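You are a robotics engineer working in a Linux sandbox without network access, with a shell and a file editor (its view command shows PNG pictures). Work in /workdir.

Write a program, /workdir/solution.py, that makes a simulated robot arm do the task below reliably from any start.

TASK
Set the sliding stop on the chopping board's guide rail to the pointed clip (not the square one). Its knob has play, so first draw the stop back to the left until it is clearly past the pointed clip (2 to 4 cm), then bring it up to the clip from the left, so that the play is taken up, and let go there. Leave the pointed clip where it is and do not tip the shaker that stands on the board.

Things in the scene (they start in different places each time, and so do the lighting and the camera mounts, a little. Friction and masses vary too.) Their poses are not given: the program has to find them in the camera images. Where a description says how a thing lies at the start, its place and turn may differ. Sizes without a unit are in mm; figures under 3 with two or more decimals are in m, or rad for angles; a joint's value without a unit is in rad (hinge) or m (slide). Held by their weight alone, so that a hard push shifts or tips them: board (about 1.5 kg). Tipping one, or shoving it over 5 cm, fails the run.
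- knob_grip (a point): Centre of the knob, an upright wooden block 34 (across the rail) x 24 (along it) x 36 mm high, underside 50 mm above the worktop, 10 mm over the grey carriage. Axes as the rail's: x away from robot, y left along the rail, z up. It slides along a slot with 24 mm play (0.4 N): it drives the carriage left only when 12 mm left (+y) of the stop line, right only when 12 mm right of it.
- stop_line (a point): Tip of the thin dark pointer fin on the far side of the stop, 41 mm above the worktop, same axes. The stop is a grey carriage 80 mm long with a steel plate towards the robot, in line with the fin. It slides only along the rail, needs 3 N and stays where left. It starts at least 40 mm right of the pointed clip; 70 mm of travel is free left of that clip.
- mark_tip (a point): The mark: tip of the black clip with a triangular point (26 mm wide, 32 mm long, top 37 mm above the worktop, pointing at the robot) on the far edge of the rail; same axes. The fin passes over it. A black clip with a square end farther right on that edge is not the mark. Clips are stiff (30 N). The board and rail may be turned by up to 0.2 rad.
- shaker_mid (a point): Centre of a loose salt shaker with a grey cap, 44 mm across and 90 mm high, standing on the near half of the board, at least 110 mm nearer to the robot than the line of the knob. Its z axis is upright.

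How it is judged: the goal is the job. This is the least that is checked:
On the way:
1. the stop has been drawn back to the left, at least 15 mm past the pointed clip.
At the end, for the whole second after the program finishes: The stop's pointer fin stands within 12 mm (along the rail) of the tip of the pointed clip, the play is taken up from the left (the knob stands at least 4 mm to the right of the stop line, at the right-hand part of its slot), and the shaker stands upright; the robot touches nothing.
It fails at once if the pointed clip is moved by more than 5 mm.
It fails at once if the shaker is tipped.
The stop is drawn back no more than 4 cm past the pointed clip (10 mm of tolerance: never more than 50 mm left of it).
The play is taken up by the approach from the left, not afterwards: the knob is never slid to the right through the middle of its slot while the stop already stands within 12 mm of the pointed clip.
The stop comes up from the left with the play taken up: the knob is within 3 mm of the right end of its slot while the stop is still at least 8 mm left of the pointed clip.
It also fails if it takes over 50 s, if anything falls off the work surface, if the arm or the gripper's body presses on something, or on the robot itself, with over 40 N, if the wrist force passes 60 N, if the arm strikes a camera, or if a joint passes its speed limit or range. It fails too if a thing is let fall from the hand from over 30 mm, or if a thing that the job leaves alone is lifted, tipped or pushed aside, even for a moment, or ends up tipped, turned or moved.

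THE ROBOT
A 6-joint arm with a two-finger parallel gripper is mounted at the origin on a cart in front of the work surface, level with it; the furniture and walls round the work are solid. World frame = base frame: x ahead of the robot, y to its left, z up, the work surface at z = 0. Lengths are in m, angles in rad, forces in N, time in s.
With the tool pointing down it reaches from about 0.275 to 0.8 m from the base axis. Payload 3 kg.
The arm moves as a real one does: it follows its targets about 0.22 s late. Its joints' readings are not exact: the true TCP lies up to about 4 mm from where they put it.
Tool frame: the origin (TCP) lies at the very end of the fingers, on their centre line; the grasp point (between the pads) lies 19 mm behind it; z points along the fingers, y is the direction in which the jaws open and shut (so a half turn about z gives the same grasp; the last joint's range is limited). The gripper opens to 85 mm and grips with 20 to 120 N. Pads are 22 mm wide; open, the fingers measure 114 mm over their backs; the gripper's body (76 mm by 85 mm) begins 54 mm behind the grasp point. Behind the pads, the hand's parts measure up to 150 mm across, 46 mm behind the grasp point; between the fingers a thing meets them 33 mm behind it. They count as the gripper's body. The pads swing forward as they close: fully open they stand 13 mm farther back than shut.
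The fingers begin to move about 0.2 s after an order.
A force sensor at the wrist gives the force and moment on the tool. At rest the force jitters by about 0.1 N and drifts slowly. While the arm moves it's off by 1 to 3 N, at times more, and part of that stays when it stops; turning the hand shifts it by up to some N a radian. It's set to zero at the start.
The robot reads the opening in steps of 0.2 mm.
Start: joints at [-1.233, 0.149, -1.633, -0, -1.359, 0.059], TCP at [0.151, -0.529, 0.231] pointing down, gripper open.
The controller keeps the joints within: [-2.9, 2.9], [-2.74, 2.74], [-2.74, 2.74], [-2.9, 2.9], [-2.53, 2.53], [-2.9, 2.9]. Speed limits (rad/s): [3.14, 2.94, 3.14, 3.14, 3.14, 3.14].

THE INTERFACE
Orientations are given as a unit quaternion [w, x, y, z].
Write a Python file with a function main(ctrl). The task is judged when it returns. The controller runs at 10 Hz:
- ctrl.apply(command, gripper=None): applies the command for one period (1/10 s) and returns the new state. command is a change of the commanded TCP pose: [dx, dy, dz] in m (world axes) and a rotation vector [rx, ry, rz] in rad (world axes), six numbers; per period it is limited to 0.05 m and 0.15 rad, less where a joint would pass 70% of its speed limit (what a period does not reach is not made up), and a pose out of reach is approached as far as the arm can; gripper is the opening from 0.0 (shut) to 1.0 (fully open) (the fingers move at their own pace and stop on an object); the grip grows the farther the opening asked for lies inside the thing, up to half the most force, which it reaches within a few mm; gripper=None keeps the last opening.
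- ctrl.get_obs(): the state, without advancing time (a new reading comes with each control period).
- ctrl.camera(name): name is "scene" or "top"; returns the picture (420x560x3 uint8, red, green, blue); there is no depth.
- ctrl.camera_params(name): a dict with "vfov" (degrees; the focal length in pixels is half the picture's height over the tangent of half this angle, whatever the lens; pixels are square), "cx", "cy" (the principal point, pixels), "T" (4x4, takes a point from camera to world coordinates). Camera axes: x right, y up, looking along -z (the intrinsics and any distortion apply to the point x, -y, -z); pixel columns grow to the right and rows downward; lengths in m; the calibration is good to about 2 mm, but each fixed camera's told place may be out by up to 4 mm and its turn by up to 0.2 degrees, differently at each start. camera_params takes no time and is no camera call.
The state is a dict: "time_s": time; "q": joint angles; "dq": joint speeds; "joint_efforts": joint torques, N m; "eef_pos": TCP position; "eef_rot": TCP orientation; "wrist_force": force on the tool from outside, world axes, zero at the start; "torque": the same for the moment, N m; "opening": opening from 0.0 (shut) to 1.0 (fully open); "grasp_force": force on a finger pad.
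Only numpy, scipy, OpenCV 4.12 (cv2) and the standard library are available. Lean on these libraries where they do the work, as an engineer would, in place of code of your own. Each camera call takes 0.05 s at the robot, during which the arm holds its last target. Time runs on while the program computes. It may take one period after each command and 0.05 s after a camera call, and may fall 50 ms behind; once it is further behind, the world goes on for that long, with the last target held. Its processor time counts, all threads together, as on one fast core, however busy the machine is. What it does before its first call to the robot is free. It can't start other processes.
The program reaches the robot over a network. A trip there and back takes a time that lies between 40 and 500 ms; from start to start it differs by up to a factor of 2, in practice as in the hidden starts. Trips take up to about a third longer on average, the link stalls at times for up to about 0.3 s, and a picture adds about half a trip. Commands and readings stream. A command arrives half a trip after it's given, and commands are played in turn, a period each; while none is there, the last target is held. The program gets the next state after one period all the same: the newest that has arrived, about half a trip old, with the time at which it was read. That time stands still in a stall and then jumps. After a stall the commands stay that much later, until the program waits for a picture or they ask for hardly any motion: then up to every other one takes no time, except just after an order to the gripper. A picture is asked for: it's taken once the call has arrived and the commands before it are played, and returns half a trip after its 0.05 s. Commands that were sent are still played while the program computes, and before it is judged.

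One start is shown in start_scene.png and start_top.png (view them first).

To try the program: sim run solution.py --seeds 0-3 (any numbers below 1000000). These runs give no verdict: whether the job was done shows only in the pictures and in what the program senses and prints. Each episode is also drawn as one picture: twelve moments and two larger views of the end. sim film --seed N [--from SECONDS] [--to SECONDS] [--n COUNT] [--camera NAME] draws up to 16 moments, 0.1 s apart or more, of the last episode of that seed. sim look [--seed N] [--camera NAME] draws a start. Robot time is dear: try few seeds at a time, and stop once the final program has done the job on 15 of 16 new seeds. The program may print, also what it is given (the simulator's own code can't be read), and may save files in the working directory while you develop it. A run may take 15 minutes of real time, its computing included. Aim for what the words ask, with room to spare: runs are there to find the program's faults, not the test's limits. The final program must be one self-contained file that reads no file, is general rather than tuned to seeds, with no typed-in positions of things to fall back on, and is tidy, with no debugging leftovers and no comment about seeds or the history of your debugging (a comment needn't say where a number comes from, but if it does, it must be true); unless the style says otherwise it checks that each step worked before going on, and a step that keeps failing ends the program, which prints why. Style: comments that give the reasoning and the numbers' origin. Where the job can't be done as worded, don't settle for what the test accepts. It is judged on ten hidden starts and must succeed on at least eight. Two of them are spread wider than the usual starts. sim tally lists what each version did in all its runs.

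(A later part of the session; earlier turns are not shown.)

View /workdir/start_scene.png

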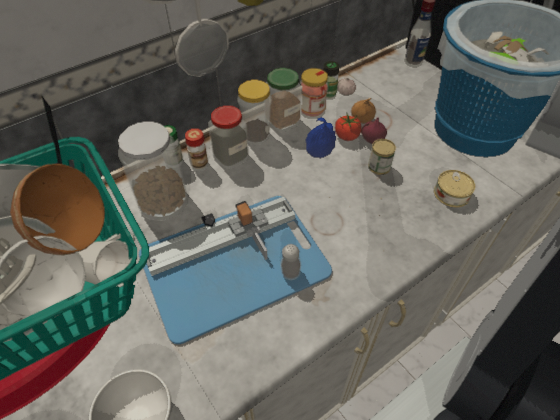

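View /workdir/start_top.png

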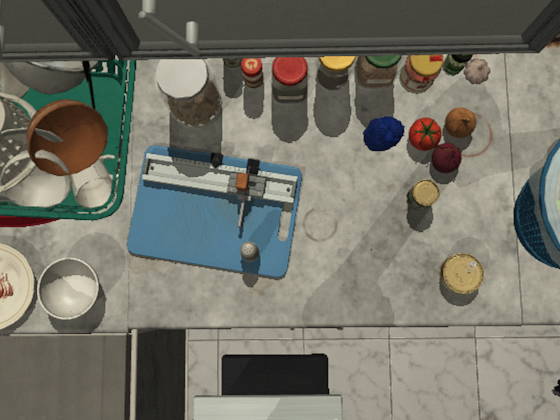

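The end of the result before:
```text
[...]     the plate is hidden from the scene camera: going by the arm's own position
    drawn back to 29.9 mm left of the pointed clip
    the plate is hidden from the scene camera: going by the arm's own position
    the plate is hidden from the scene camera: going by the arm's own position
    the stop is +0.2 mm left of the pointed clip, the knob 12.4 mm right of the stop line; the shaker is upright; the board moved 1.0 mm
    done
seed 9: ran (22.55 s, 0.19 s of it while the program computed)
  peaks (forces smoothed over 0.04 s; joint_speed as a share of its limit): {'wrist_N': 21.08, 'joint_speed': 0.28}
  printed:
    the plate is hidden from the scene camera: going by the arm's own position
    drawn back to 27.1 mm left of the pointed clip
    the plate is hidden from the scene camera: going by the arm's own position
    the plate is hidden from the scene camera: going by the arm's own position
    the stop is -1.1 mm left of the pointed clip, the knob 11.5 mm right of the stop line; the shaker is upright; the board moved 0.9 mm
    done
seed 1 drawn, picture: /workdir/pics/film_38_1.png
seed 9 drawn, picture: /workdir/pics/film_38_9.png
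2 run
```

```bash
cd /workdir; cat solution.py; awk 'length>104' solution.py
```

```text
"""Set the sliding stop on the chopping board's rail to the pointed clip, coming from the left.

1. Find the board, the knob, the stop, the pointed clip and the shaker in the top picture.
2. If the stop's steel plate would run into the shaker, stand the shaker nearer the board's edge.
3. Pinch the knob lightly, draw the stop 3 cm past the clip and bring it back, watching the plate
   and the board with the scene camera (the arm hides them from the top camera).
4. Let go, withdraw, and check the result in a new top picture.

Places are given in the rail's frame: u across the rail (0 on the knob's line, positive away from
the robot), v along it (positive to the left), z up from the worktop.
"""
from dataclasses import dataclass

import cv2
import numpy as np
from scipy.spatial.transform import Rotation

MM = 1e-3

# ---- From the task's description ----
PERIOD = 0.1
FULL_OPENING = 85 * MM
PLAY = 12 * MM              # the knob drives the stop from this far either side of the stop line
KNOB_WIDTH = 24 * MM
SHAKER_RADIUS = 22 * MM

# ---- Measured in the cameras' pictures ----
BOARD_LENGTH = 360 * MM
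BOARD_TOP = 12 * MM
NEAR_EDGE = -187 * MM       # u of the board's near edge
TIP_LINE = 27 * MM          # u of the clips' front ends
PLATE_END = -95 * MM        # u of the steel plate's free end

# ---- Choices ----
DRAW_BACK = 30 * MM         # the middle of the 2 to 4 cm asked for
TOLERANCE = 5 * MM          # accepted at the end: under half of the 12 mm allowed
PARKING_LINE = -148 * MM    # u for a shaker set aside: 31 mm from the plate, 17 mm from the edge
HOVER = 140 * MM            # the fingertips pass 38 mm over the shaker, the board's tallest thing
SHAKER_LEVEL = 60 * MM      # fingertips over the plate (44 mm), palm 10 mm over the shaker's cap
SHAKER_GRIP = 33 * MM       # at that level the pads meet the shaker at about 34.5 mm
# The board slips on the worktop at about the 3 N that the stop needs, so it has to be pressed down
# while the stop slides. But the arm is stiff: with the knob clamped hard, tenths of a millimetre
# make tens of newtons. So the knob is only pinched, and the hand sinks a little during each slide.
# The pads slip down the knob, and their friction presses with a steady force of about twice PINCH.
PINCH = 6.0                 # N on each pad
PINCH_STIFFNESS = 16e3      # N per metre of opening ordered, measured on the knob
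KNOB_LEVEL = 75 * MM        # the pads start on the knob's top 11 mm
LOWEST_LEVEL = 49 * MM      # and never take the fingertips within 9 mm of the carriage
CLEAR_OF_KNOB = 56 * MM     # jaw openings that leave some 16 mm each side for camera and arm error
CLEAR_OF_SHAKER = 76 * MM
FORCE_LIMIT = 38.0          # N: the job takes up to 25 N, the wrist's limit is 60 N
SLIP_LIMIT = 35 * MM        # of the board, which must not be shoved by 50 mm
GOOD_SCORE = 0.55           # of a silhouette match; things in plain view score 0.8 to 1
LATEST_RETRY = 27.0         # s: a second setting begun later might not end within the 50 s


class Failure(Exception):
    """A step did not work; the text says why."""


# ---------------------------------------------- Seeing ----------------------------------------------

def prism(outline, bottom, top):
    return np.array([(u, v, z) for u, v in outline for z in (bottom, top)]) * MM


def block(u0, u1, half_width, bottom, top):
    return prism([(u, v) for u in (u0, u1) for v in (-half_width, half_width)], bottom, top)


def lathed(*radius_and_height):
    return np.array([(r * np.cos(a), r * np.sin(a), z) for r, z in radius_and_height
                     for a in np.linspace(0, 2 * np.pi, 24, endpoint=False)]) * MM


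# Convex models of the things (corners in mm), from the description and the pictures.
KNOB = block(-17, 17, 12, 50, 86)
POINTED_CLIP = prism([(0, 0), (13, 13), (32, 13), (32, -13), (13, -13)], 29, 37)
SQUARE_CLIP = block(0, 32, 13, 29, 37)
PLATE = block(-95, -30, 3, 14, 44)
SHAKER = lathed((20, 12), (22, 20), (22, 50), (19, 90), (14, 98), (6, 102))


def blueness(rgb):
    """A colour ratio, so shadows hardly change it: board about 0.25, greys 0, wood -0.4."""
    return (rgb[..., 2] - rgb[..., 0]) / (rgb[..., 2] + rgb[..., 0] + 10)


# Each of these maps a patch to about 1 on the thing sought and about 0 around it.
def not_blue(rgb):
    blue = blueness(rgb)
    board = max(float(np.percentile(blue, 75)), 0.1)
    grey = float(np.clip(np.percentile(blue, 4), 0, board / 2))     # shiny steel can look bluish
    return np.clip(1.1 - 1.3 * (blue - grey) / (board - grey), 0, 1)


def wooden(rgb):
    warmth = -blueness(rgb)
    wood = max(float(np.percentile(warmth, 99)), 0.15)
    return np.clip(2.2 * warmth / wood - 0.5, 0, 1)


def black(rgb):
    value = rgb.max(axis=2)
    darkest, usual = map(float, np.percentile(value, [1, 60]))
    return np.clip(1.25 - 2 * (value - darkest) / (usual - darkest + 1), 0, 1)


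@dataclass
class Frame:
    """A level frame on the worktop."""
    origin: np.ndarray
    yaw: float

    @property
    def axes(self):
        return Rotation.from_euler("z", self.yaw).as_matrix()

    def world(self, uvz):
        return np.asarray(uvz) @ self.axes.T + self.origin

    def local(self, xyz):
        return (np.asarray(xyz) - self.origin) @ self.axes


class Picture:
    """One picture together with its camera's calibration."""

    def __init__(self, ctrl, name):
        rgb = ctrl.camera(name).astype(np.float32) + 1
        # Most of the kitchen is grey, so the median tint is the light's; it is divided out.
        sample = rgb[::4, ::4]
        self.rgb = rgb / np.median(sample / sample.mean(axis=2, keepdims=True), axis=(0, 1))
        params = ctrl.camera_params(name)
        focal = self.rgb.shape[0] / 2 / np.tan(np.radians(params["vfov"]) / 2)
        lens = np.array([[focal, 0, params["cx"]], [0, focal, params["cy"]], [0, 0, 1]])
        pose = np.asarray(params["T"])
        self.eye = pose[:3, 3]
        self.projection = lens @ np.diag([1, -1, -1]) @ np.linalg.inv(pose)[:3]

    def plan(self, frame, corner, size, z, step=MM):
        """The picture redrawn to scale on the level plane z; rows go along u, columns along v."""
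        to_world = np.zeros((4, 3))
        to_world[:3, :2] = frame.axes[:, [1, 0]] * step
        to_world[:, 2] = *frame.world([*corner, z]), 1
        rows, cols = np.round(np.asarray(size) / step).astype(int)
        return cv2.warpPerspective(self.rgb, self.projection @ to_world, (cols, rows),
                                   flags=cv2.INTER_LINEAR | cv2.WARP_INVERSE_MAP)

    def match(self, frame, solid, colour, guess, span, step, strip=None):
        """Slide the solid's silhouette over guess +- span; return the best place and its score.

        The score is the contrast in `colour` between the silhouette and a 6 mm rim round it:
        1 for a perfect match, 0 for none. `strip` limits the comparison to a range of u.
        """
        guess, span = np.asarray(guess, float), np.asarray(span, float)
        z = solid[:, 2].mean()
        eye = frame.local(self.eye) - [*guess, 0]
        outline = eye[:2] + (solid[:, :2] - eye[:2]) * (eye[2] - z) / (eye[2] - solid[:, 2:])
        low, high = outline.min(axis=0) - 6 * MM, outline.max(axis=0) + 6 * MM
        if strip is not None:
            low[0], high[0] = strip
        rows, cols = np.round((high - low) / step).astype(int)

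        # Drawn four times finer and shrunk, for soft edges; then blurred by half a camera pixel.
        template = np.zeros((4 * rows, 4 * cols), np.float32)
        corners = np.round(4 * (outline - low) / step + 1.5).astype(np.int32)
        cv2.fillConvexPoly(template, cv2.convexHull(corners[:, ::-1].copy()), 1)
        template = cv2.resize(template, (cols, rows), interpolation=cv2.INTER_AREA)
        template = cv2.GaussianBlur(template, (0, 0), 1.2 * MM / step)
        template -= template.mean()

        size = np.array([rows + 1, cols + 1]) * step + 2 * span
        seen = colour(self.plan(frame, guess + low - span, size, z, step))
        scores = cv2.matchTemplate(seen, template, cv2.TM_CCORR) / (template ** 2).sum()
        best = np.unravel_index(scores.argmax(), scores.shape)
        return guess - span + np.array(best) * step, float(scores[best])

    def search(self, frame, solid, colour, guess, span):
        """Match twice: the silhouette depends on the place, so it is redrawn at the first hit."""
        rough, _ = self.match(frame, solid, colour, guess, span, MM)
        return self.match(frame, solid, colour, rough, (3 * MM, 3 * MM), 0.5 * MM)

    def find(self, name, frame, solid, colour, guess, span):
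        place, score = self.search(frame, solid, colour, guess, span)
        if score < GOOD_SCORE:
            raise Failure(f"cannot see the {name} (score {score:.2f})")
        return place

    def stop_line(self, frame, guess):
        """v of the steel plate, which is in line with the fin; None if it is hidden.

        It is matched in short strips, and those that the shaker or the arm spoil are left out.
        """
        strips = [self.match(frame, PLATE, not_blue, guess, (0, 20 * MM), 0.5 * MM,
                             strip=(u, u + 6 * MM)) for u in np.arange(-92, -50, 6) * MM]
        clean = [place[1] for place, score in strips if score > 0.8]
        agreeing = [v for v in clean if abs(v - np.median(clean)) < 1.5 * MM]
        return float(np.mean(agreeing)) if len(agreeing) >= 2 else None


def find_rail(picture):
    """The rail's frame, from the near and left edges of the blue board that carries the rail."""
    corner, size = np.array([0.15, -0.6, 0]), (0.75, 1.2)   # all the worktop within reach
    plan = picture.plan(Frame(np.zeros(3), 0.0), corner[:2], size, BOARD_TOP)
    hue = cv2.cvtColor(plan, cv2.COLOR_RGB2HSV)[..., 0]
    # The hue range keeps out the blue-green dish rack and the deep blue things on the worktop.
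    mask = ((blueness(plan) > 0.12) & (hue > 185) & (hue < 225)).astype(np.uint8)
    mask = cv2.morphologyEx(mask, cv2.MORPH_OPEN, np.ones((3, 3), np.uint8))
    contours = cv2.findContours(mask, cv2.RETR_EXTERNAL, cv2.CHAIN_APPROX_NONE)[0]
    if not contours:
        raise Failure("cannot see the board")
    outline = max(contours, key=cv2.contourArea)[:, 0, ::-1].astype(np.float32)
    centre, sides, angle = cv2.minAreaRect(outline)
    if not 0.6 < max(sides) * MM / BOARD_LENGTH < 1.1:      # the arm may hide its right end
        raise Failure(f"the blue patch is {max(sides):.0f} mm long and cannot be the board")
    outline = corner + np.pad(outline, ((0, 0), (0, 1))) * MM

    rough = Frame(corner + np.array([*centre, 0]) * MM, np.radians((angle + 45) % 90 - 45))
    u, v, _ = rough.local(outline).T
    # The outline within 6 mm of a side is that side; its last 30 mm are the rounded corners.
    near = (u < u.min() + 6 * MM) & (abs(v) < v.max() - 30 * MM)
    line = (np.c_[u, v][near] / MM).astype(np.float32)
    du, dv, u0, v0 = cv2.fitLine(line, cv2.DIST_HUBER, 1, 0.01, 0.001).ravel()
    edge = Frame(rough.world([u0 * MM, v0 * MM, 0]), rough.yaw - np.arctan(du / dv))
    u, v, _ = edge.local(outline).T
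    left = np.median(v[(v > v.max() - 6 * MM) & (u > 30 * MM)])
    return Frame(edge.world([-NEAR_EDGE, left - BOARD_LENGTH / 2, 0]), edge.yaw)


def find_mark(top, rail, stop):
    """The tip of the pointed clip: of the two clips the left one, which must also look pointed."""
    def search(solid, right, left):
        return top.search(rail, solid, black, (TIP_LINE, (left + right) / 2),
                          (4 * MM, (left - right) / 2))

    end = BOARD_LENGTH / 2 - 30 * MM    # short of the dark block at the rail's end
    tip, score = search(POINTED_CLIP, stop + 25 * MM, end)      # it starts 40 mm left or more
    if tip[1] + 26 * MM < end:          # if that was the square clip, there is another to its left
        other, other_score = search(POINTED_CLIP, tip[1] + 26 * MM, end)
        if other_score > 0.7:
            tip, score = other, other_score
    if score < GOOD_SCORE or score < search(SQUARE_CLIP, tip[1], tip[1])[1]:
        raise Failure(f"cannot see a pointed clip left of the stop (score {score:.2f})")
    return tip


@dataclass
class Layout:
    """The rail's frame and where the things stand in it, as the top camera sees them."""
    rail: Frame
    knob: np.ndarray
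    stop: float
    mark: np.ndarray
    shaker: np.ndarray


def survey(top, mark=None):
    """Find everything; `mark` is where the pointed clip was seen before, if it was."""
    rail = find_rail(top)
    knob = top.find("knob", rail, KNOB, wooden, (0, 0), (8 * MM, BOARD_LENGTH / 2))
    stop = top.stop_line(rail, (0, knob[1]))
    if stop is None:
        raise Failure("cannot see the stop's plate")
    if mark is None:
        mark = find_mark(top, rail, stop)
    else:
        mark = top.find("pointed clip", rail, POINTED_CLIP, black, mark, (8 * MM, 8 * MM))
    # The span covers every place on the board between the rail and the near edge.
    shaker = top.find("shaker upright", rail, SHAKER, not_blue, (-115 * MM, 0), (55 * MM, 160 * MM))
    return Layout(rail, knob, stop, mark, shaker)


class SideView:
    """Measurements with the scene camera, tied to a survey made at the same moment as `scene`."""

    def __init__(self, ctrl, scene, seen):
        self.ctrl = ctrl
        rail = find_rail(scene)
        from_above = seen.rail.world([*seen.mark, 0])
        mark, score = scene.search(rail, POINTED_CLIP, black, rail.local(from_above)[:2],
                                   (16 * MM, 16 * MM))
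        if score < GOOD_SCORE:      # in deep shadow: the board's outline alone is good to 5 mm
            mark = seen.mark
        # The cameras' told poses are each a little off, so they put the clip some millimetres apart.
        self.disagreement = rail.world([*mark, 0]) - from_above
        # From the side the board's thickness shifts its outline, and with it the frame. Along the
        # rail that shift is best taken from the plate, the very thing to be measured, if it shows.
        self.shift = mark - seen.mark
        plate = scene.stop_line(rail, self.shift + [0, seen.stop])
        if plate is not None:
            self.shift[1] = plate - seen.stop

    def look(self):
        """A new picture and the rail's frame in it, found anew in case the board has slipped."""
        scene = Picture(self.ctrl, "scene")
        rail = find_rail(scene)
        return scene, Frame(rail.world([*self.shift, 0]), rail.yaw)

    def stop_offset(self, seen, by_arm):
        """How far left of the mark the stop stands; `by_arm` is its v as the arm reckons it."""
        scene, rail = self.look()
        slip = seen.rail.local(rail.origin - self.disagreement)
        if np.linalg.norm(slip) > SLIP_LIMIT:
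            raise Failure("the board slips along with the stop")
        reckoned = by_arm - slip[1]
        stop = scene.stop_line(rail, (0, reckoned))
        if stop is None:
            # The shaker can stand in the line of sight. The reckoning is good to a few
            # millimetres, and the top camera has the last word anyway.
            print("the plate is hidden from the scene camera: going by the arm's own position")
            stop = reckoned
        return stop - seen.mark[1]

    def check_shaker(self, place):
        scene, rail = self.look()
        scene.find("shaker upright in its new place", rail, SHAKER, not_blue, place, (10 * MM, 12 * MM))


def shaker_in_the_way(seen):
    """Would the plate touch the shaker anywhere between its start and the farthest draw-back?"""
    farthest = seen.mark[1] + DRAW_BACK + 10 * MM
    across = max(PLATE_END - seen.shaker[0], 0)
    along = seen.shaker[1] - np.clip(seen.shaker[1], seen.stop - 10 * MM, farthest)
    return np.hypot(across, along) < SHAKER_RADIUS + 4 * MM     # the pictures are good to 2 mm


# ---------------------------------------------- Moving ----------------------------------------------

class Arm:
    """Straight, smooth moves in `frame`, with the tool pointing down and the jaws along the rail."""

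    def __init__(self, ctrl):
        self.ctrl = ctrl
        self.frame = Frame(np.zeros(3), 0.0)
        self.state = ctrl.get_obs()
        # Commands are changes and readings come late, so the commanded pose is kept here.
        self.position = self.home = np.array(self.state["eef_pos"])
        self.attitude = Rotation.from_quat(np.roll(self.state["eef_rot"], -1))
        self.jaws = self.jaws_sent = self.opening

    @property
    def target(self):
        return self.frame.local(self.position)

    @property
    def reading(self):
        return self.frame.local(self.state["eef_pos"])

    @property
    def opening(self):
        return self.state["opening"] * FULL_OPENING

    def step(self, shift=np.zeros(3), turn=np.zeros(3), guarded=True):
        order = None if self.jaws == self.jaws_sent else self.jaws / FULL_OPENING
        self.state = self.ctrl.apply(np.concatenate([shift, turn]), order)
        self.jaws_sent = self.jaws
        self.position = self.position + shift
        self.attitude = Rotation.from_rotvec(turn) * self.attitude
        force = np.linalg.norm(self.state["wrist_force"])
        if guarded and force > FORCE_LIMIT:
            raise Failure(f"the hand met {force:.0f} N")

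    def wait(self, done, complaint, guarded=True):
        """Hold still for the arm's lag, then until done() holds twice running; 3 s at most."""
        run = 0
        for count in range(30):
            self.step(guarded=guarded)
            run = run + 1 if count >= 2 and done() else 0
            if run == 2:
                return
        raise Failure(complaint)

    def glide(self, goal, speed, pinching=False):
        """Send a move of about this mean speed without waiting for the arm to finish it."""
        shift = self.frame.world(goal) - self.position
        down = Rotation.from_euler("xz", [np.pi, self.frame.yaw])
        turn = (down * self.attitude.inv()).as_rotvec()
        seconds = max(np.linalg.norm(shift) / speed, np.linalg.norm(turn) / 0.6)    # 0.6 rad/s
        periods = int(seconds / PERIOD) + 3
        for share in np.diff(1 - np.cos(np.linspace(0, np.pi, periods + 1))) / 2:
            if pinching:
                # The pinch tightens as the pads slip down. Readings are up to a second behind
                # the orders, so only a tenth of the error is corrected per period.
                self.jaws += 0.1 * (self.state["grasp_force"] - PINCH) / PINCH_STIFFNESS
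            self.step(shift * share, turn * share)

    def move(self, goal, speed, pinching=False):
        """Glide, and wait until the arm is seen to stand there."""
        # Under load the arm stops some 6 mm off its target; the camera makes up for that.
        near = 15 * MM if pinching else 2.5 * MM

        def arrived():
            error = np.linalg.norm(self.state["eef_pos"] - self.position)
            return error < near and np.abs(self.state["dq"]).max() < 0.02

        self.glide(goal, speed, pinching)
        self.wait(arrived, "the arm did not reach its target")

    def at_height(self, z):
        return [*self.target[:2], z]

    def narrow_jaws(self, opening):
        """Close at 40 mm/s, so that a pad that arrives first nudges the thing without a knock."""
        while self.jaws > opening:
            self.jaws = max(self.jaws - 4 * MM, opening)
            self.step()

    def let_go(self, opening):
        """Open the jaws and rise clear of everything on the board."""
        self.jaws = opening
        self.wait(lambda: self.opening > opening - 3 * MM, "the jaws did not open", guarded=False)
        self.glide(self.at_height(HOVER), 0.12)


# ---------------------------------------------- The job ---------------------------------------------

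def set_shaker_aside(arm, shaker):
    """Carry the shaker, just off the board, straight out of the plate's path."""
    def holding():
        return arm.state["grasp_force"] > 8 and arm.opening < 2 * SHAKER_RADIUS + 4 * MM

    arm.jaws = CLEAR_OF_SHAKER
    arm.move([*shaker, HOVER], 0.30)
    arm.move([*shaker, SHAKER_LEVEL], 0.08)
    try:
        arm.narrow_jaws(SHAKER_GRIP)
        arm.wait(holding, "the jaws did not get hold of the shaker")
        arm.glide([*shaker, SHAKER_LEVEL + 10 * MM], 0.04)
        arm.glide([PARKING_LINE, shaker[1], SHAKER_LEVEL + 10 * MM], 0.08)
        # 1 mm short of the height it was taken from, so that the stiff arm does not press it down.
        arm.move(arm.at_height(SHAKER_LEVEL + MM), 0.02)
        if not holding():
            raise Failure("the shaker slipped out of the jaws")
    finally:
        arm.let_go(CLEAR_OF_SHAKER)


def set_stop(arm, seen, side):
    """Draw the stop past the mark, bring it back and let go; the hand starts over the knob."""
    def pinched():
        return arm.state["grasp_force"] > PINCH / 4 and abs(arm.opening - KNOB_WIDTH) < MM

    def pinch():
        arm.narrow_jaws(KNOB_WIDTH + MM)
        arm.narrow_jaws(KNOB_WIDTH - PINCH / PINCH_STIFFNESS)
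        arm.wait(pinched, "the jaws did not close on the knob")
        # The hand only starts to sink once told to go some 2 mm: press before any sliding.
        arm.glide(arm.at_height(KNOB_LEVEL - 4 * MM), 0.012, pinching=True)

    def slide(distance):
        """Move the knob to the left by `distance`; return the stop's measured offset."""
        # When a joint reverses, the hand dips some 2.5 mm and comes up again. It has to sink
        # faster than that, or the pads would lift the board; 15 mm leave height for corrections.
        u, v, z = arm.target
        sink = np.clip(0.4 * abs(distance), 3 * MM, 15 * MM)
        arm.move([u, v + distance, max(z - sink, LOWEST_LEVEL)], 0.045, pinching=True)
        if not pinched():
            raise Failure("the knob slipped out of the jaws")
        return side.stop_offset(seen, arm.reading[1] - np.sign(distance) * PLAY)

    arm.move([*seen.knob, KNOB_LEVEL], 0.08)
    try:
        pinch()
        # The hand may be several millimetres from where the cameras put it: aim short, then top up.
        offset = slide(seen.mark[1] + DRAW_BACK - 2 * MM + PLAY - arm.target[1])
        for _ in range(2):
            if offset < DRAW_BACK - 4 * MM:
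                offset = slide(DRAW_BACK - offset)
        print(f"drawn back to {offset / MM:.1f} mm left of the pointed clip")
        if not 20 * MM <= offset <= 40 * MM:
            raise Failure("the stop is not 2 to 4 cm past the pointed clip")

        # From here on only to the right. Crossing the play needs no pressing, so over the first
        # three quarters of it the jaws are loose and the hand climbs back for a new pinch.
        left_end = arm.reading[1]
        arm.jaws = KNOB_WIDTH + 12 * MM
        arm.wait(lambda: arm.opening > KNOB_WIDTH + MM, "the jaws did not open")
        arm.glide([seen.knob[0], left_end - 1.5 * PLAY, KNOB_LEVEL], 0.04)
        pinch()
        # Up to 7 mm short of the mark, more than the arm's error, then by what is seen to be left.
        offset = slide(left_end - 2 * PLAY - offset + 7 * MM - arm.target[1])
        for _ in range(3):
            if offset > 1.5 * MM:
                offset = slide(-offset)
    finally:
        arm.let_go(CLEAR_OF_KNOB)


def do_job(ctrl):
    top, scene = Picture(ctrl, "top"), Picture(ctrl, "scene")
    seen = first = survey(top)
    side = SideView(ctrl, scene, seen)
    arm = Arm(ctrl)

    for _ in range(2):
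        # The arm goes by the mean of the two cameras.
        arm.frame = Frame(seen.rail.origin + side.disagreement / 2, seen.rail.yaw)
        blocked = shaker_in_the_way(seen)
        if blocked:
            print(f"the shaker, {-seen.shaker[0] / MM:.0f} mm from the knob's line, "
                  "is in the plate's path: setting it aside")
            set_shaker_aside(arm, seen.shaker)
        arm.jaws = CLEAR_OF_KNOB
        arm.move([*seen.knob, HOVER], 0.15 if blocked else 0.30)
        if blocked:
            side.check_shaker((PARKING_LINE, seen.shaker[1]))
        set_stop(arm, seen, side)

        arm.move(arm.frame.local(arm.home), 0.30)
        seen = survey(Picture(ctrl, "top"), seen.mark)
        error, play = seen.stop - seen.mark[1], seen.stop - seen.knob[1]
        slip = np.linalg.norm(seen.rail.origin - first.rail.origin)
        print(f"the stop is {error / MM:+.1f} mm left of the pointed clip, the knob {play / MM:.1f} mm "
              f"right of the stop line; the shaker is upright; the board moved {slip / MM:.1f} mm")
        if abs(error) <= TOLERANCE and play >= PLAY - 4 * MM:
            return
        if arm.state["time_s"] > LATEST_RETRY:
            raise Failure("the stop is not set well, and there is no time to set it again")
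    raise Failure("the stop is not set well after two tries")


def main(ctrl):
    try:
        do_job(ctrl)
        print("done")
    except Failure as failure:
        print(f"stopped: {failure}")
```

```bash
cd /workdir; python3 - <<'E'
s=open('solution.py').read()
def rep(a,b):
    global s
    assert s.count(a)==1,a
    s=s.replace(a,b)
rep('''    def stop_offset(self, seen, by_arm):
        """How far left of the mark the stop stands; `by_arm` is its v as the arm reckons it."""
        scene, rail = self.look()
''','''    def stop_offset(self, view, seen, by_arm):
        """How far left of the mark the stop stands; `by_arm` is its v as the arm reckons it."""
        scene, rail = view
''')
rep('''        if not pinched():
            raise Failure("the knob slipped out of the jaws")
        return side.stop_offset(seen, arm''','''        view = side.look()
        arm.step()      # for a reading as new as the picture, however slow the link
        if not pinched():
            raise Failure("the knob slipped out of the jaws")
        return side.stop_offset(view, seen, arm''')
rep('''        scene.find("shaker upright in its new place", rail, SHAKER, not_blue, place, (10 * MM, 12 * MM))
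''','''        scene.find("shaker upright where it was put", rail, SHAKER, not_blue, place,
                   (10 * MM, 12 * MM))
''')
rep('top.find("shaker upright",','top.find("shaker",')
rep('''        blocked = shaker_in_the_way(seen)
''','''        blocked = shaker_in_the_way(seen)
        shaker_place = np.array([PARKING_LINE, seen.shaker[1]]) if blocked else seen.shaker
''')
rep("side.check_shaker((PARKING_LINE, seen.shaker[1]))","side.check_shaker(shaker_place)")
rep('''        error, play =''','''        # The jaws centre it by some millimetres; toppling would move its middle by over 50 mm.
        if np.linalg.norm(seen.shaker - shaker_place) > 15 * MM:
            raise Failure("the shaker no longer stands where it was left")
        error, play =''')
open('solution.py','w').write(s)
E
sim run solution.py --seeds 200-215
```

```text
seed 200: ran (34.63 s, 0.58 s of it while the program computed)
  peaks (forces smoothed over 0.04 s; joint_speed as a share of its limit): {'wrist_N': 18.68, 'joint_speed': 0.29}
  printed:
    the shaker, 73 mm from the knob's line, is in the plate's path: setting it aside
    drawn back to 29.8 mm left of the pointed clip
    the stop is -0.1 mm left of the pointed clip, the knob 11.9 mm right of the stop line; the shaker is upright; the board moved 1.9 mm
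    done
seed 201: ran (22.13 s, 0.22 s of it while the program computed)
  peaks (forces smoothed over 0.04 s; joint_speed as a share of its limit): {'wrist_N': 21.39, 'joint_speed': 0.26}
  printed:
    drawn back to 29.9 mm left of the pointed clip
    the stop is -0.4 mm left of the pointed clip, the knob 11.6 mm right of the stop line; the shaker is upright; the board moved 1.0 mm
    done
seed 202: ran (24.21 s, 0.38 s of it while the program computed)
  peaks (forces smoothed over 0.04 s; joint_speed as a share of its limit): {'wrist_N': 20.9, 'joint_speed': 0.27}
  printed:
    drawn back to 30.0 mm left of the pointed clip
    the stop is +1.7 mm left of the pointed clip, the knob 12.1 mm right of the stop line; the shaker is upright; the board moved 1.2 mm
    done
seed 203: ran (22.02 s, 0.47 s of it while the program computed)
  peaks (forces smoothed over 0.04 s; joint_speed as a share of its limit): {'wrist_N': 19.5, 'joint_speed': 0.27}
  printed:
    drawn back to 26.4 mm left of the pointed clip
    the stop is -0.4 mm left of the pointed clip, the knob 12.1 mm right of the stop line; the shaker is upright; the board moved 1.3 mm
    done
seed 204: ran (23.74 s, 0.33 s of it while the program computed)
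  peaks (forces smoothed over 0.04 s; joint_speed as a share of its limit): {'wrist_N': 22.84, 'joint_speed': 0.32}
  printed:
    drawn back to 29.6 mm left of the pointed clip
    the stop is -0.4 mm left of the pointed clip, the knob 12.1 mm right of the stop line; the shaker is upright; the board moved 0.0 mm
    done
seed 205: ran (23.34 s, 0.43 s of it while the program computed)
  peaks (forces smoothed over 0.04 s; joint_speed as a share of its limit): {'wrist_N': 23.62, 'joint_speed': 0.26}
  printed:
    drawn back to 30.0 mm left of the pointed clip
    the stop is +0.0 mm left of the pointed clip, the knob 11.6 mm right of the stop line; the shaker is upright; the board moved 0.8 mm
    done
seed 206: ran (22.66 s, 0.42 s of it while the program computed)
  peaks (forces smoothed over 0.04 s; joint_speed as a share of its limit): {'wrist_N': 21.81, 'joint_speed': 0.28}
  printed:
    drawn back to 29.6 mm left of the pointed clip
    the stop is +0.4 mm left of the pointed clip, the knob 12.4 mm right of the stop line; the shaker is upright; the board moved 1.2 mm
    done
seed 207: ran (24.04 s, 0.53 s of it while the program computed)
  peaks (forces smoothed over 0.04 s; joint_speed as a share of its limit): {'wrist_N': 21.05, 'joint_speed': 0.3}
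  printed:
    drawn back to 29.7 mm left of the pointed clip
    the stop is -0.4 mm left of the pointed clip, the knob 12.0 mm right of the stop line; the shaker is upright; the board moved 1.7 mm
    done
seed 208: ran (24.27 s, 0.2 s of it while the program computed)
  peaks (forces smoothed over 0.04 s; joint_speed as a share of its limit): {'wrist_N': 23.1, 'joint_speed': 0.3}
  printed:
    drawn back to 29.9 mm left of the pointed clip
    the stop is -0.4 mm left of the pointed clip, the knob 12.1 mm right of the stop line; the shaker is upright; the board moved 1.2 mm
    done
seed 209: ran (33.7 s, 0.26 s of it while the program computed)
  peaks (forces smoothed over 0.04 s; joint_speed as a share of its limit): {'wrist_N': 22.44, 'joint_speed': 0.34}
  printed:
    the shaker, 110 mm from the knob's line, is in the plate's path: setting it aside
    drawn back to 29.5 mm left of the pointed clip
    the stop is -1.0 mm left of the pointed clip, the knob 11.5 mm right of the stop line; the shaker is upright; the board moved 0.2 mm
    done
seed 210: ran (33.17 s, 0.68 s of it while the program computed)
  peaks (forces smoothed over 0.04 s; joint_speed as a share of its limit): {'wrist_N': 22.11, 'joint_speed': 0.39}
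  printed:
    the shaker, 110 mm from the knob's line, is in the plate's path: setting it aside
    drawn back to 29.9 mm left of the pointed clip
    the stop is -0.6 mm left of the pointed clip, the knob 12.0 mm right of the stop line; the shaker is upright; the board moved 0.0 mm
    done
seed 211: ran (35.1 s, 0.42 s of it while the program computed)
  peaks (forces smoothed over 0.04 s; joint_speed as a share of its limit): {'wrist_N': 17.53, 'joint_speed': 0.35}
  printed:
    the shaker, 107 mm from the knob's line, is in the plate's path: setting it aside
    drawn back to 29.9 mm left of the pointed clip
    the stop is -0.7 mm left of the pointed clip, the knob 12.1 mm right of the stop line; the shaker is upright; the board moved 0.2 mm
    done
seed 212: ran (23.66 s, 0.67 s of it while the program computed)
  peaks (forces smoothed over 0.04 s; joint_speed as a share of its limit): {'wrist_N': 17.71, 'joint_speed': 0.3}
  printed:
    drawn back to 29.9 mm left of the pointed clip
    the stop is -0.8 mm left of the pointed clip, the knob 12.4 mm right of the stop line; the shaker is upright; the board moved 1.3 mm
    done
seed 213: ran (23.53 s, 0.28 s of it while the program computed)
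  peaks (forces smoothed over 0.04 s; joint_speed as a share of its limit): {'wrist_N': 18.89, 'joint_speed': 0.3}
  printed:
    drawn back to 29.6 mm left of the pointed clip
    the stop is +0.1 mm left of the pointed clip, the knob 12.0 mm right of the stop line; the shaker is upright; the board moved 0.0 mm
    done
seed 214: ran (23.92 s, 0.43 s of it while the program computed)
  peaks (forces smoothed over 0.04 s; joint_speed as a share of its limit): {'wrist_N': 17.63, 'joint_speed': 0.29}
  printed:
    drawn back to 29.6 mm left of the pointed clip
    the stop is +1.1 mm left of the pointed clip, the knob 11.7 mm right of the stop line; the shaker is upright; the board moved 1.3 mm
    done
seed 215: ran (22.86 s, 0.44 s of it while the program computed)
  peaks (forces smoothed over 0.04 s; joint_speed as a share of its limit): {'wrist_N': 18.71, 'joint_speed': 0.29}
  printed:
    drawn back to 30.0 mm left of the pointed clip
    the stop is +0.0 mm left of the pointed clip, the knob 12.1 mm right of the stop line; the shaker is upright; the board moved 1.2 mm
    done
seed 200 drawn, picture: /workdir/pics/film_54_200.png
seed 201 drawn, picture: /workdir/pics/film_54_201.png
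seed 202 drawn, picture: /workdir/pics/film_54_202.png
seed 203 drawn, picture: /workdir/pics/film_54_203.png
seed 204 drawn, picture: /workdir/pics/film_54_204.png
seed 205 drawn, picture: /workdir/pics/film_54_205.png
seed 206 drawn, picture: /workdir/pics/film_54_206.png
seed 207 drawn, picture: /workdir/pics/film_54_207.png
seed 208 drawn, picture: /workdir/pics/film_54_208.png
seed 209 drawn, picture: /workdir/pics/film_54_209.png
seed 210 drawn, picture: /workdir/pics/film_54_210.png
seed 211 drawn, picture: /workdir/pics/film_54_211.png
seed 212 drawn, picture: /workdir/pics/film_54_212.png
seed 213 drawn, picture: /workdir/pics/film_54_213.png
seed 214 drawn, picture: /workdir/pics/film_54_214.png
seed 215 drawn, picture: /workdir/pics/film_54_215.png
16 run
```

```bash
cd /workdir; python3 -c "
import cv2
ims=[cv2.resize(cv2.imread(f'pics/film_54_{s}.png')[805:1015,140:400],None,fx=1.8,fy=1.8,interpolation=cv2.INTER_CUBIC) for s in range(200,216)]
cv2.imwrite('z.png',cv2.vconcat([cv2.hconcat(ims[i:i+4]) for i in range(0,16,4)]))"; sim tally
```

View /workdir/z.png

View /workdir/pics/film_54_200.png

```text
version 1, cap.py: 12 runs, on seeds 0-11; peak wrist force 0 N, highest fall 0 mm, largest shift of a thing to be left alone 0 mm
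version 2, try1.py: 2 runs, on seeds 2-3; peak wrist force 57 N, highest fall 0 mm, largest shift of a thing to be left alone 2 mm
version 3, dev.py: 3 runs, on seeds 2-3,6; peak wrist force 24 N, highest fall 0 mm, largest shift of a thing to be left alone 62 mm
version 4, dev.py: 2 runs, on seeds 2,6; peak wrist force 19 N, highest fall 0 mm, largest shift of a thing to be left alone 0 mm
version 5, dev.py: 3 runs, on seeds 2-3,6; peak wrist force 19 N, highest fall 0 mm, largest shift of a thing to be left alone 1 mm
version 6, dev.py: 5 runs, on seeds 0,4,8,10-11; peak wrist force 19 N, highest fall 0 mm, largest shift of a thing to be left alone 24 mm
version 7, dev.py: 3 runs, on seeds 0,8,11; peak wrist force 18 N, highest fall 0 mm, largest shift of a thing to be left alone 4 mm
version 8, dev.py: 6 runs, on seeds 8,100-104; peak wrist force 24 N, highest fall 0 mm, largest shift of a thing to be left alone 2 mm
version 9, dev.py: 2 runs, on seeds 1,9; peak wrist force 21 N, highest fall 0 mm, largest shift of a thing to be left alone 2 mm
version 10, solution.py as it stands: 16 runs, on seeds 200-215; peak wrist force 24 N, highest fall 0 mm, largest shift of a thing to be left alone 3 mm
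```

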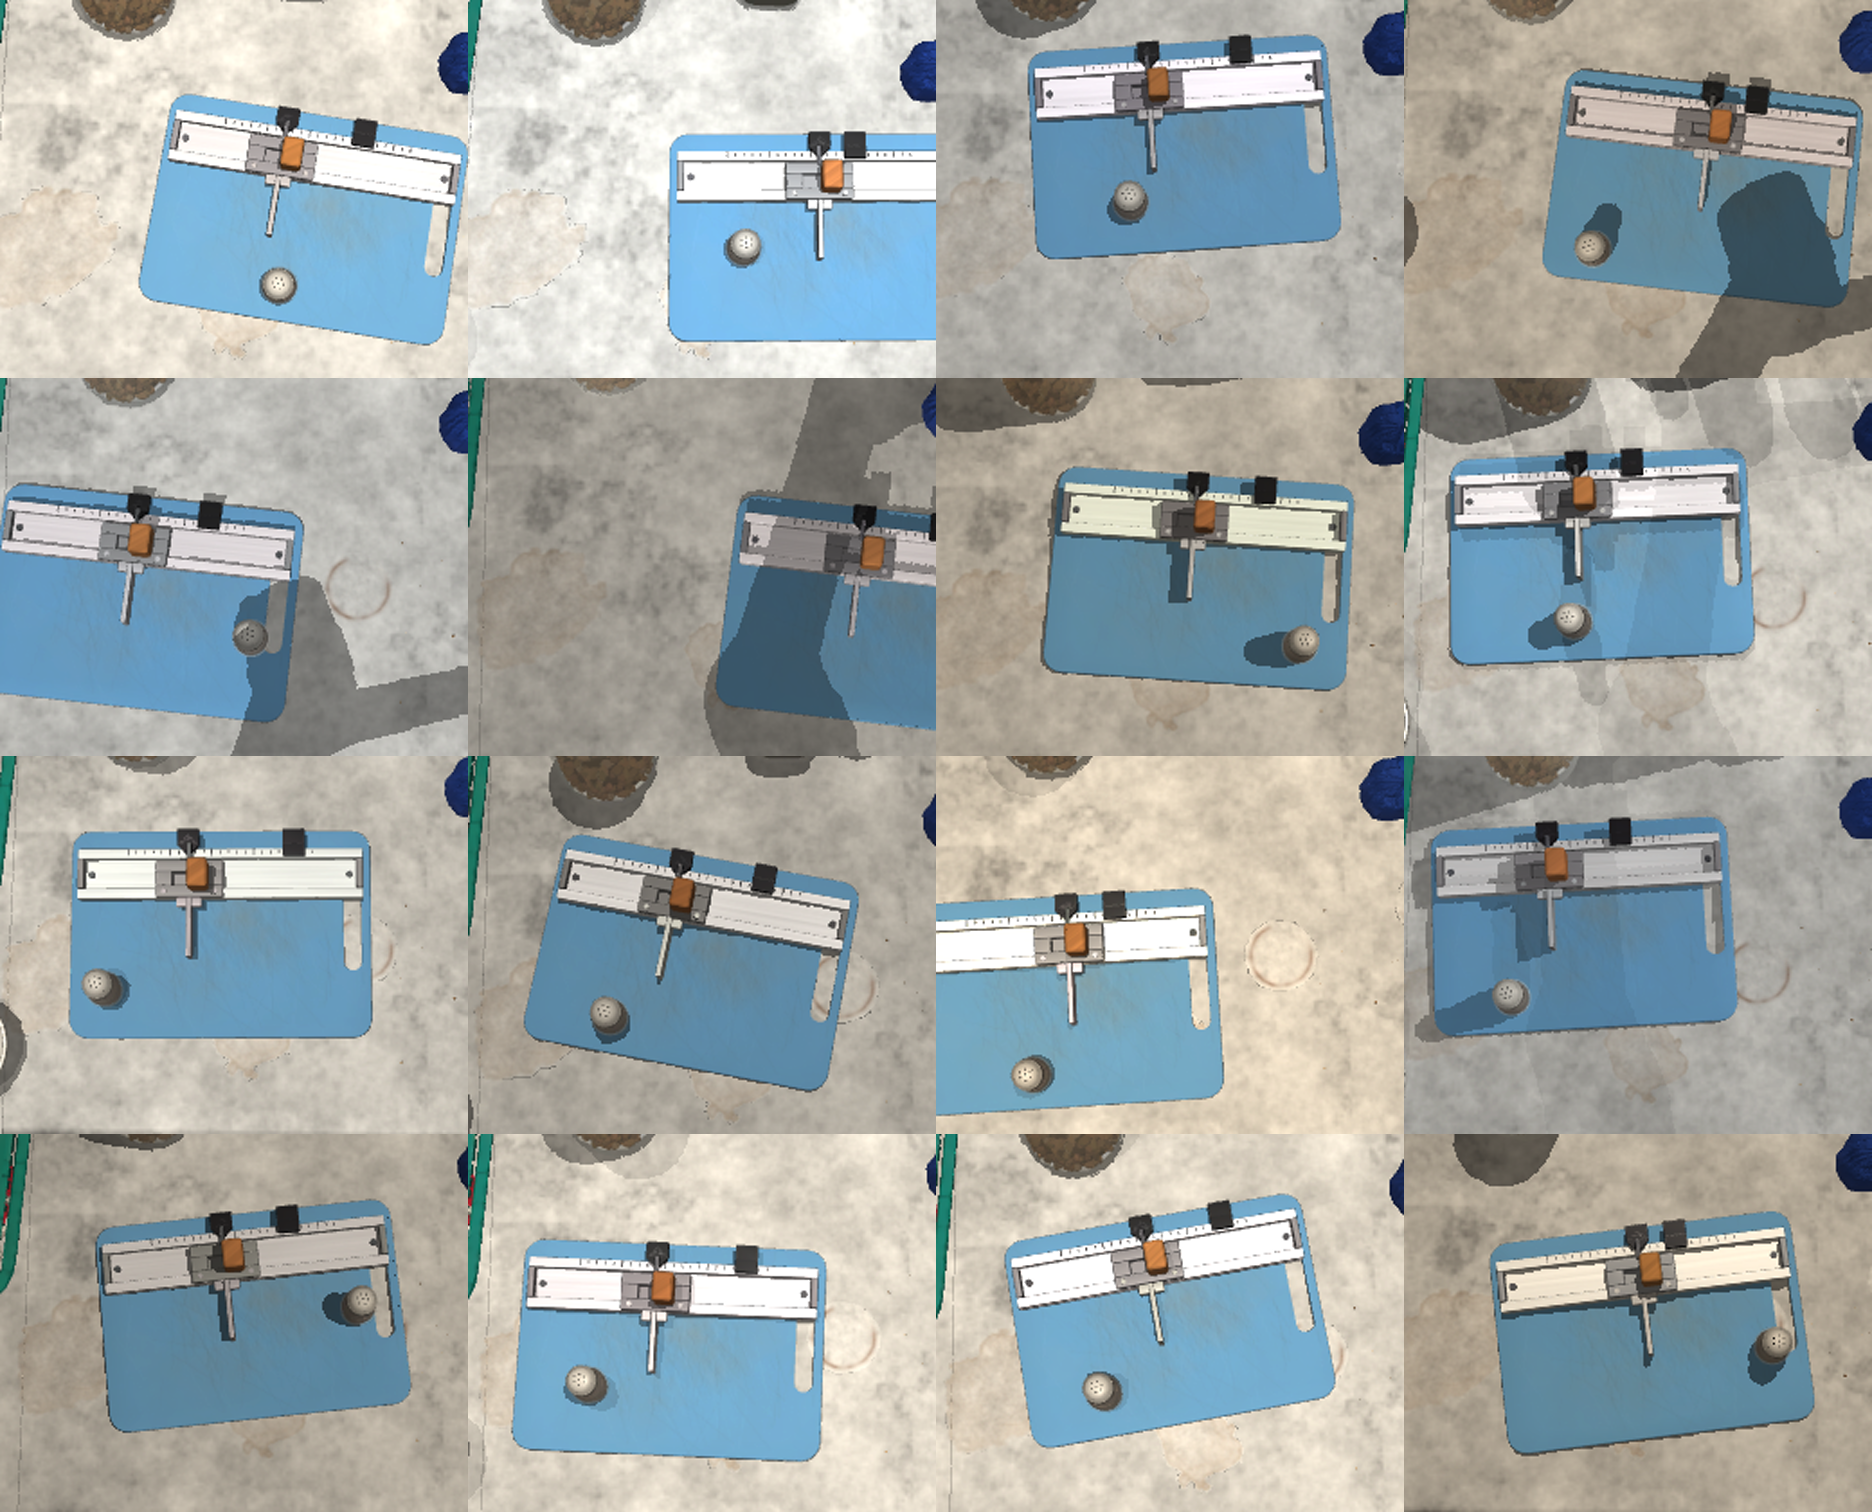

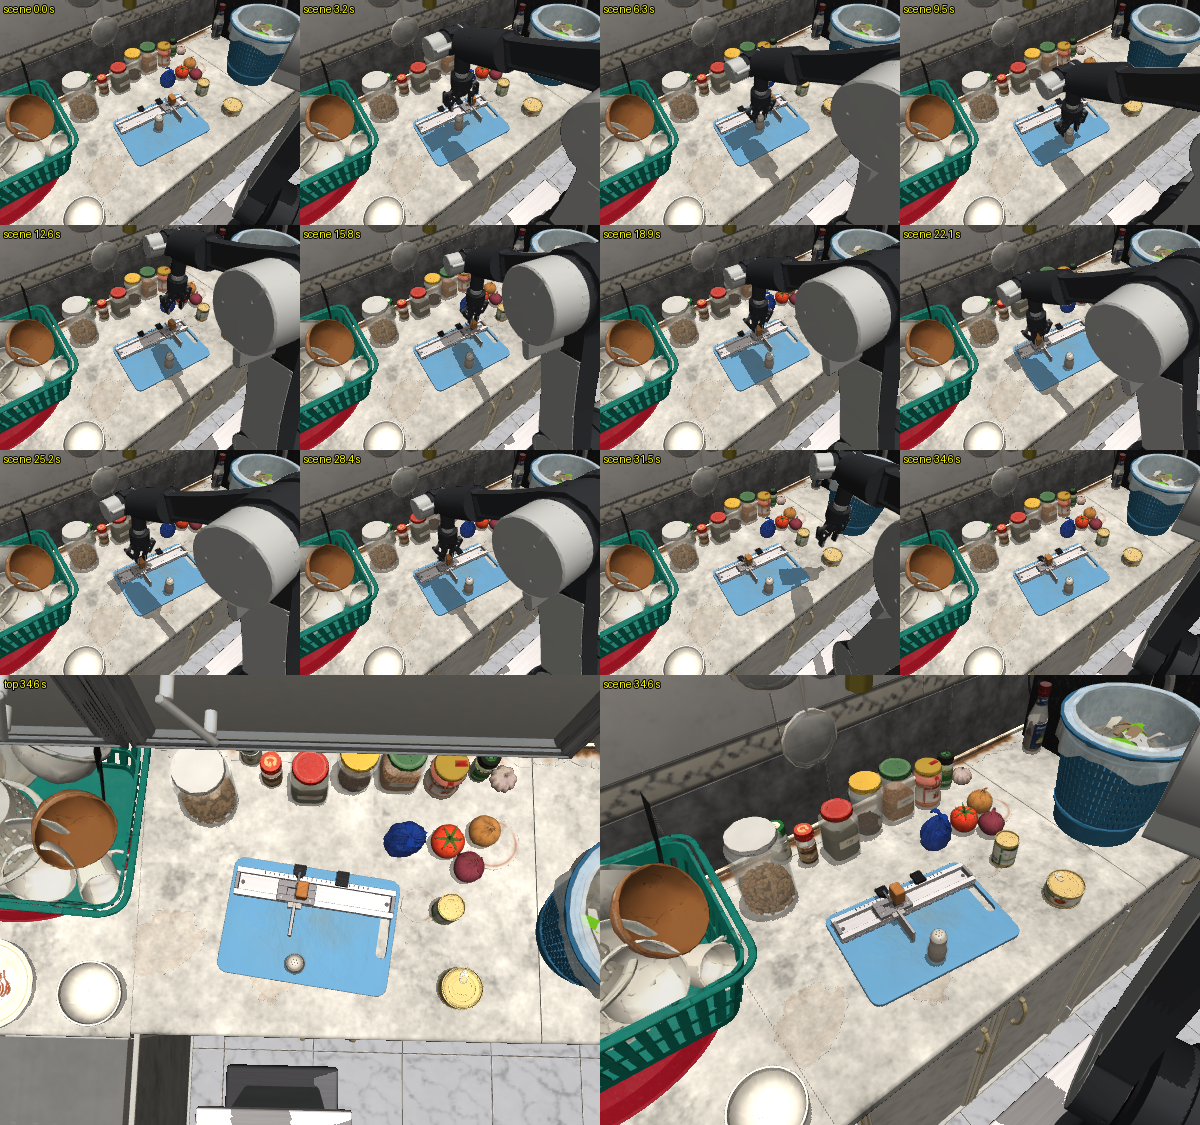

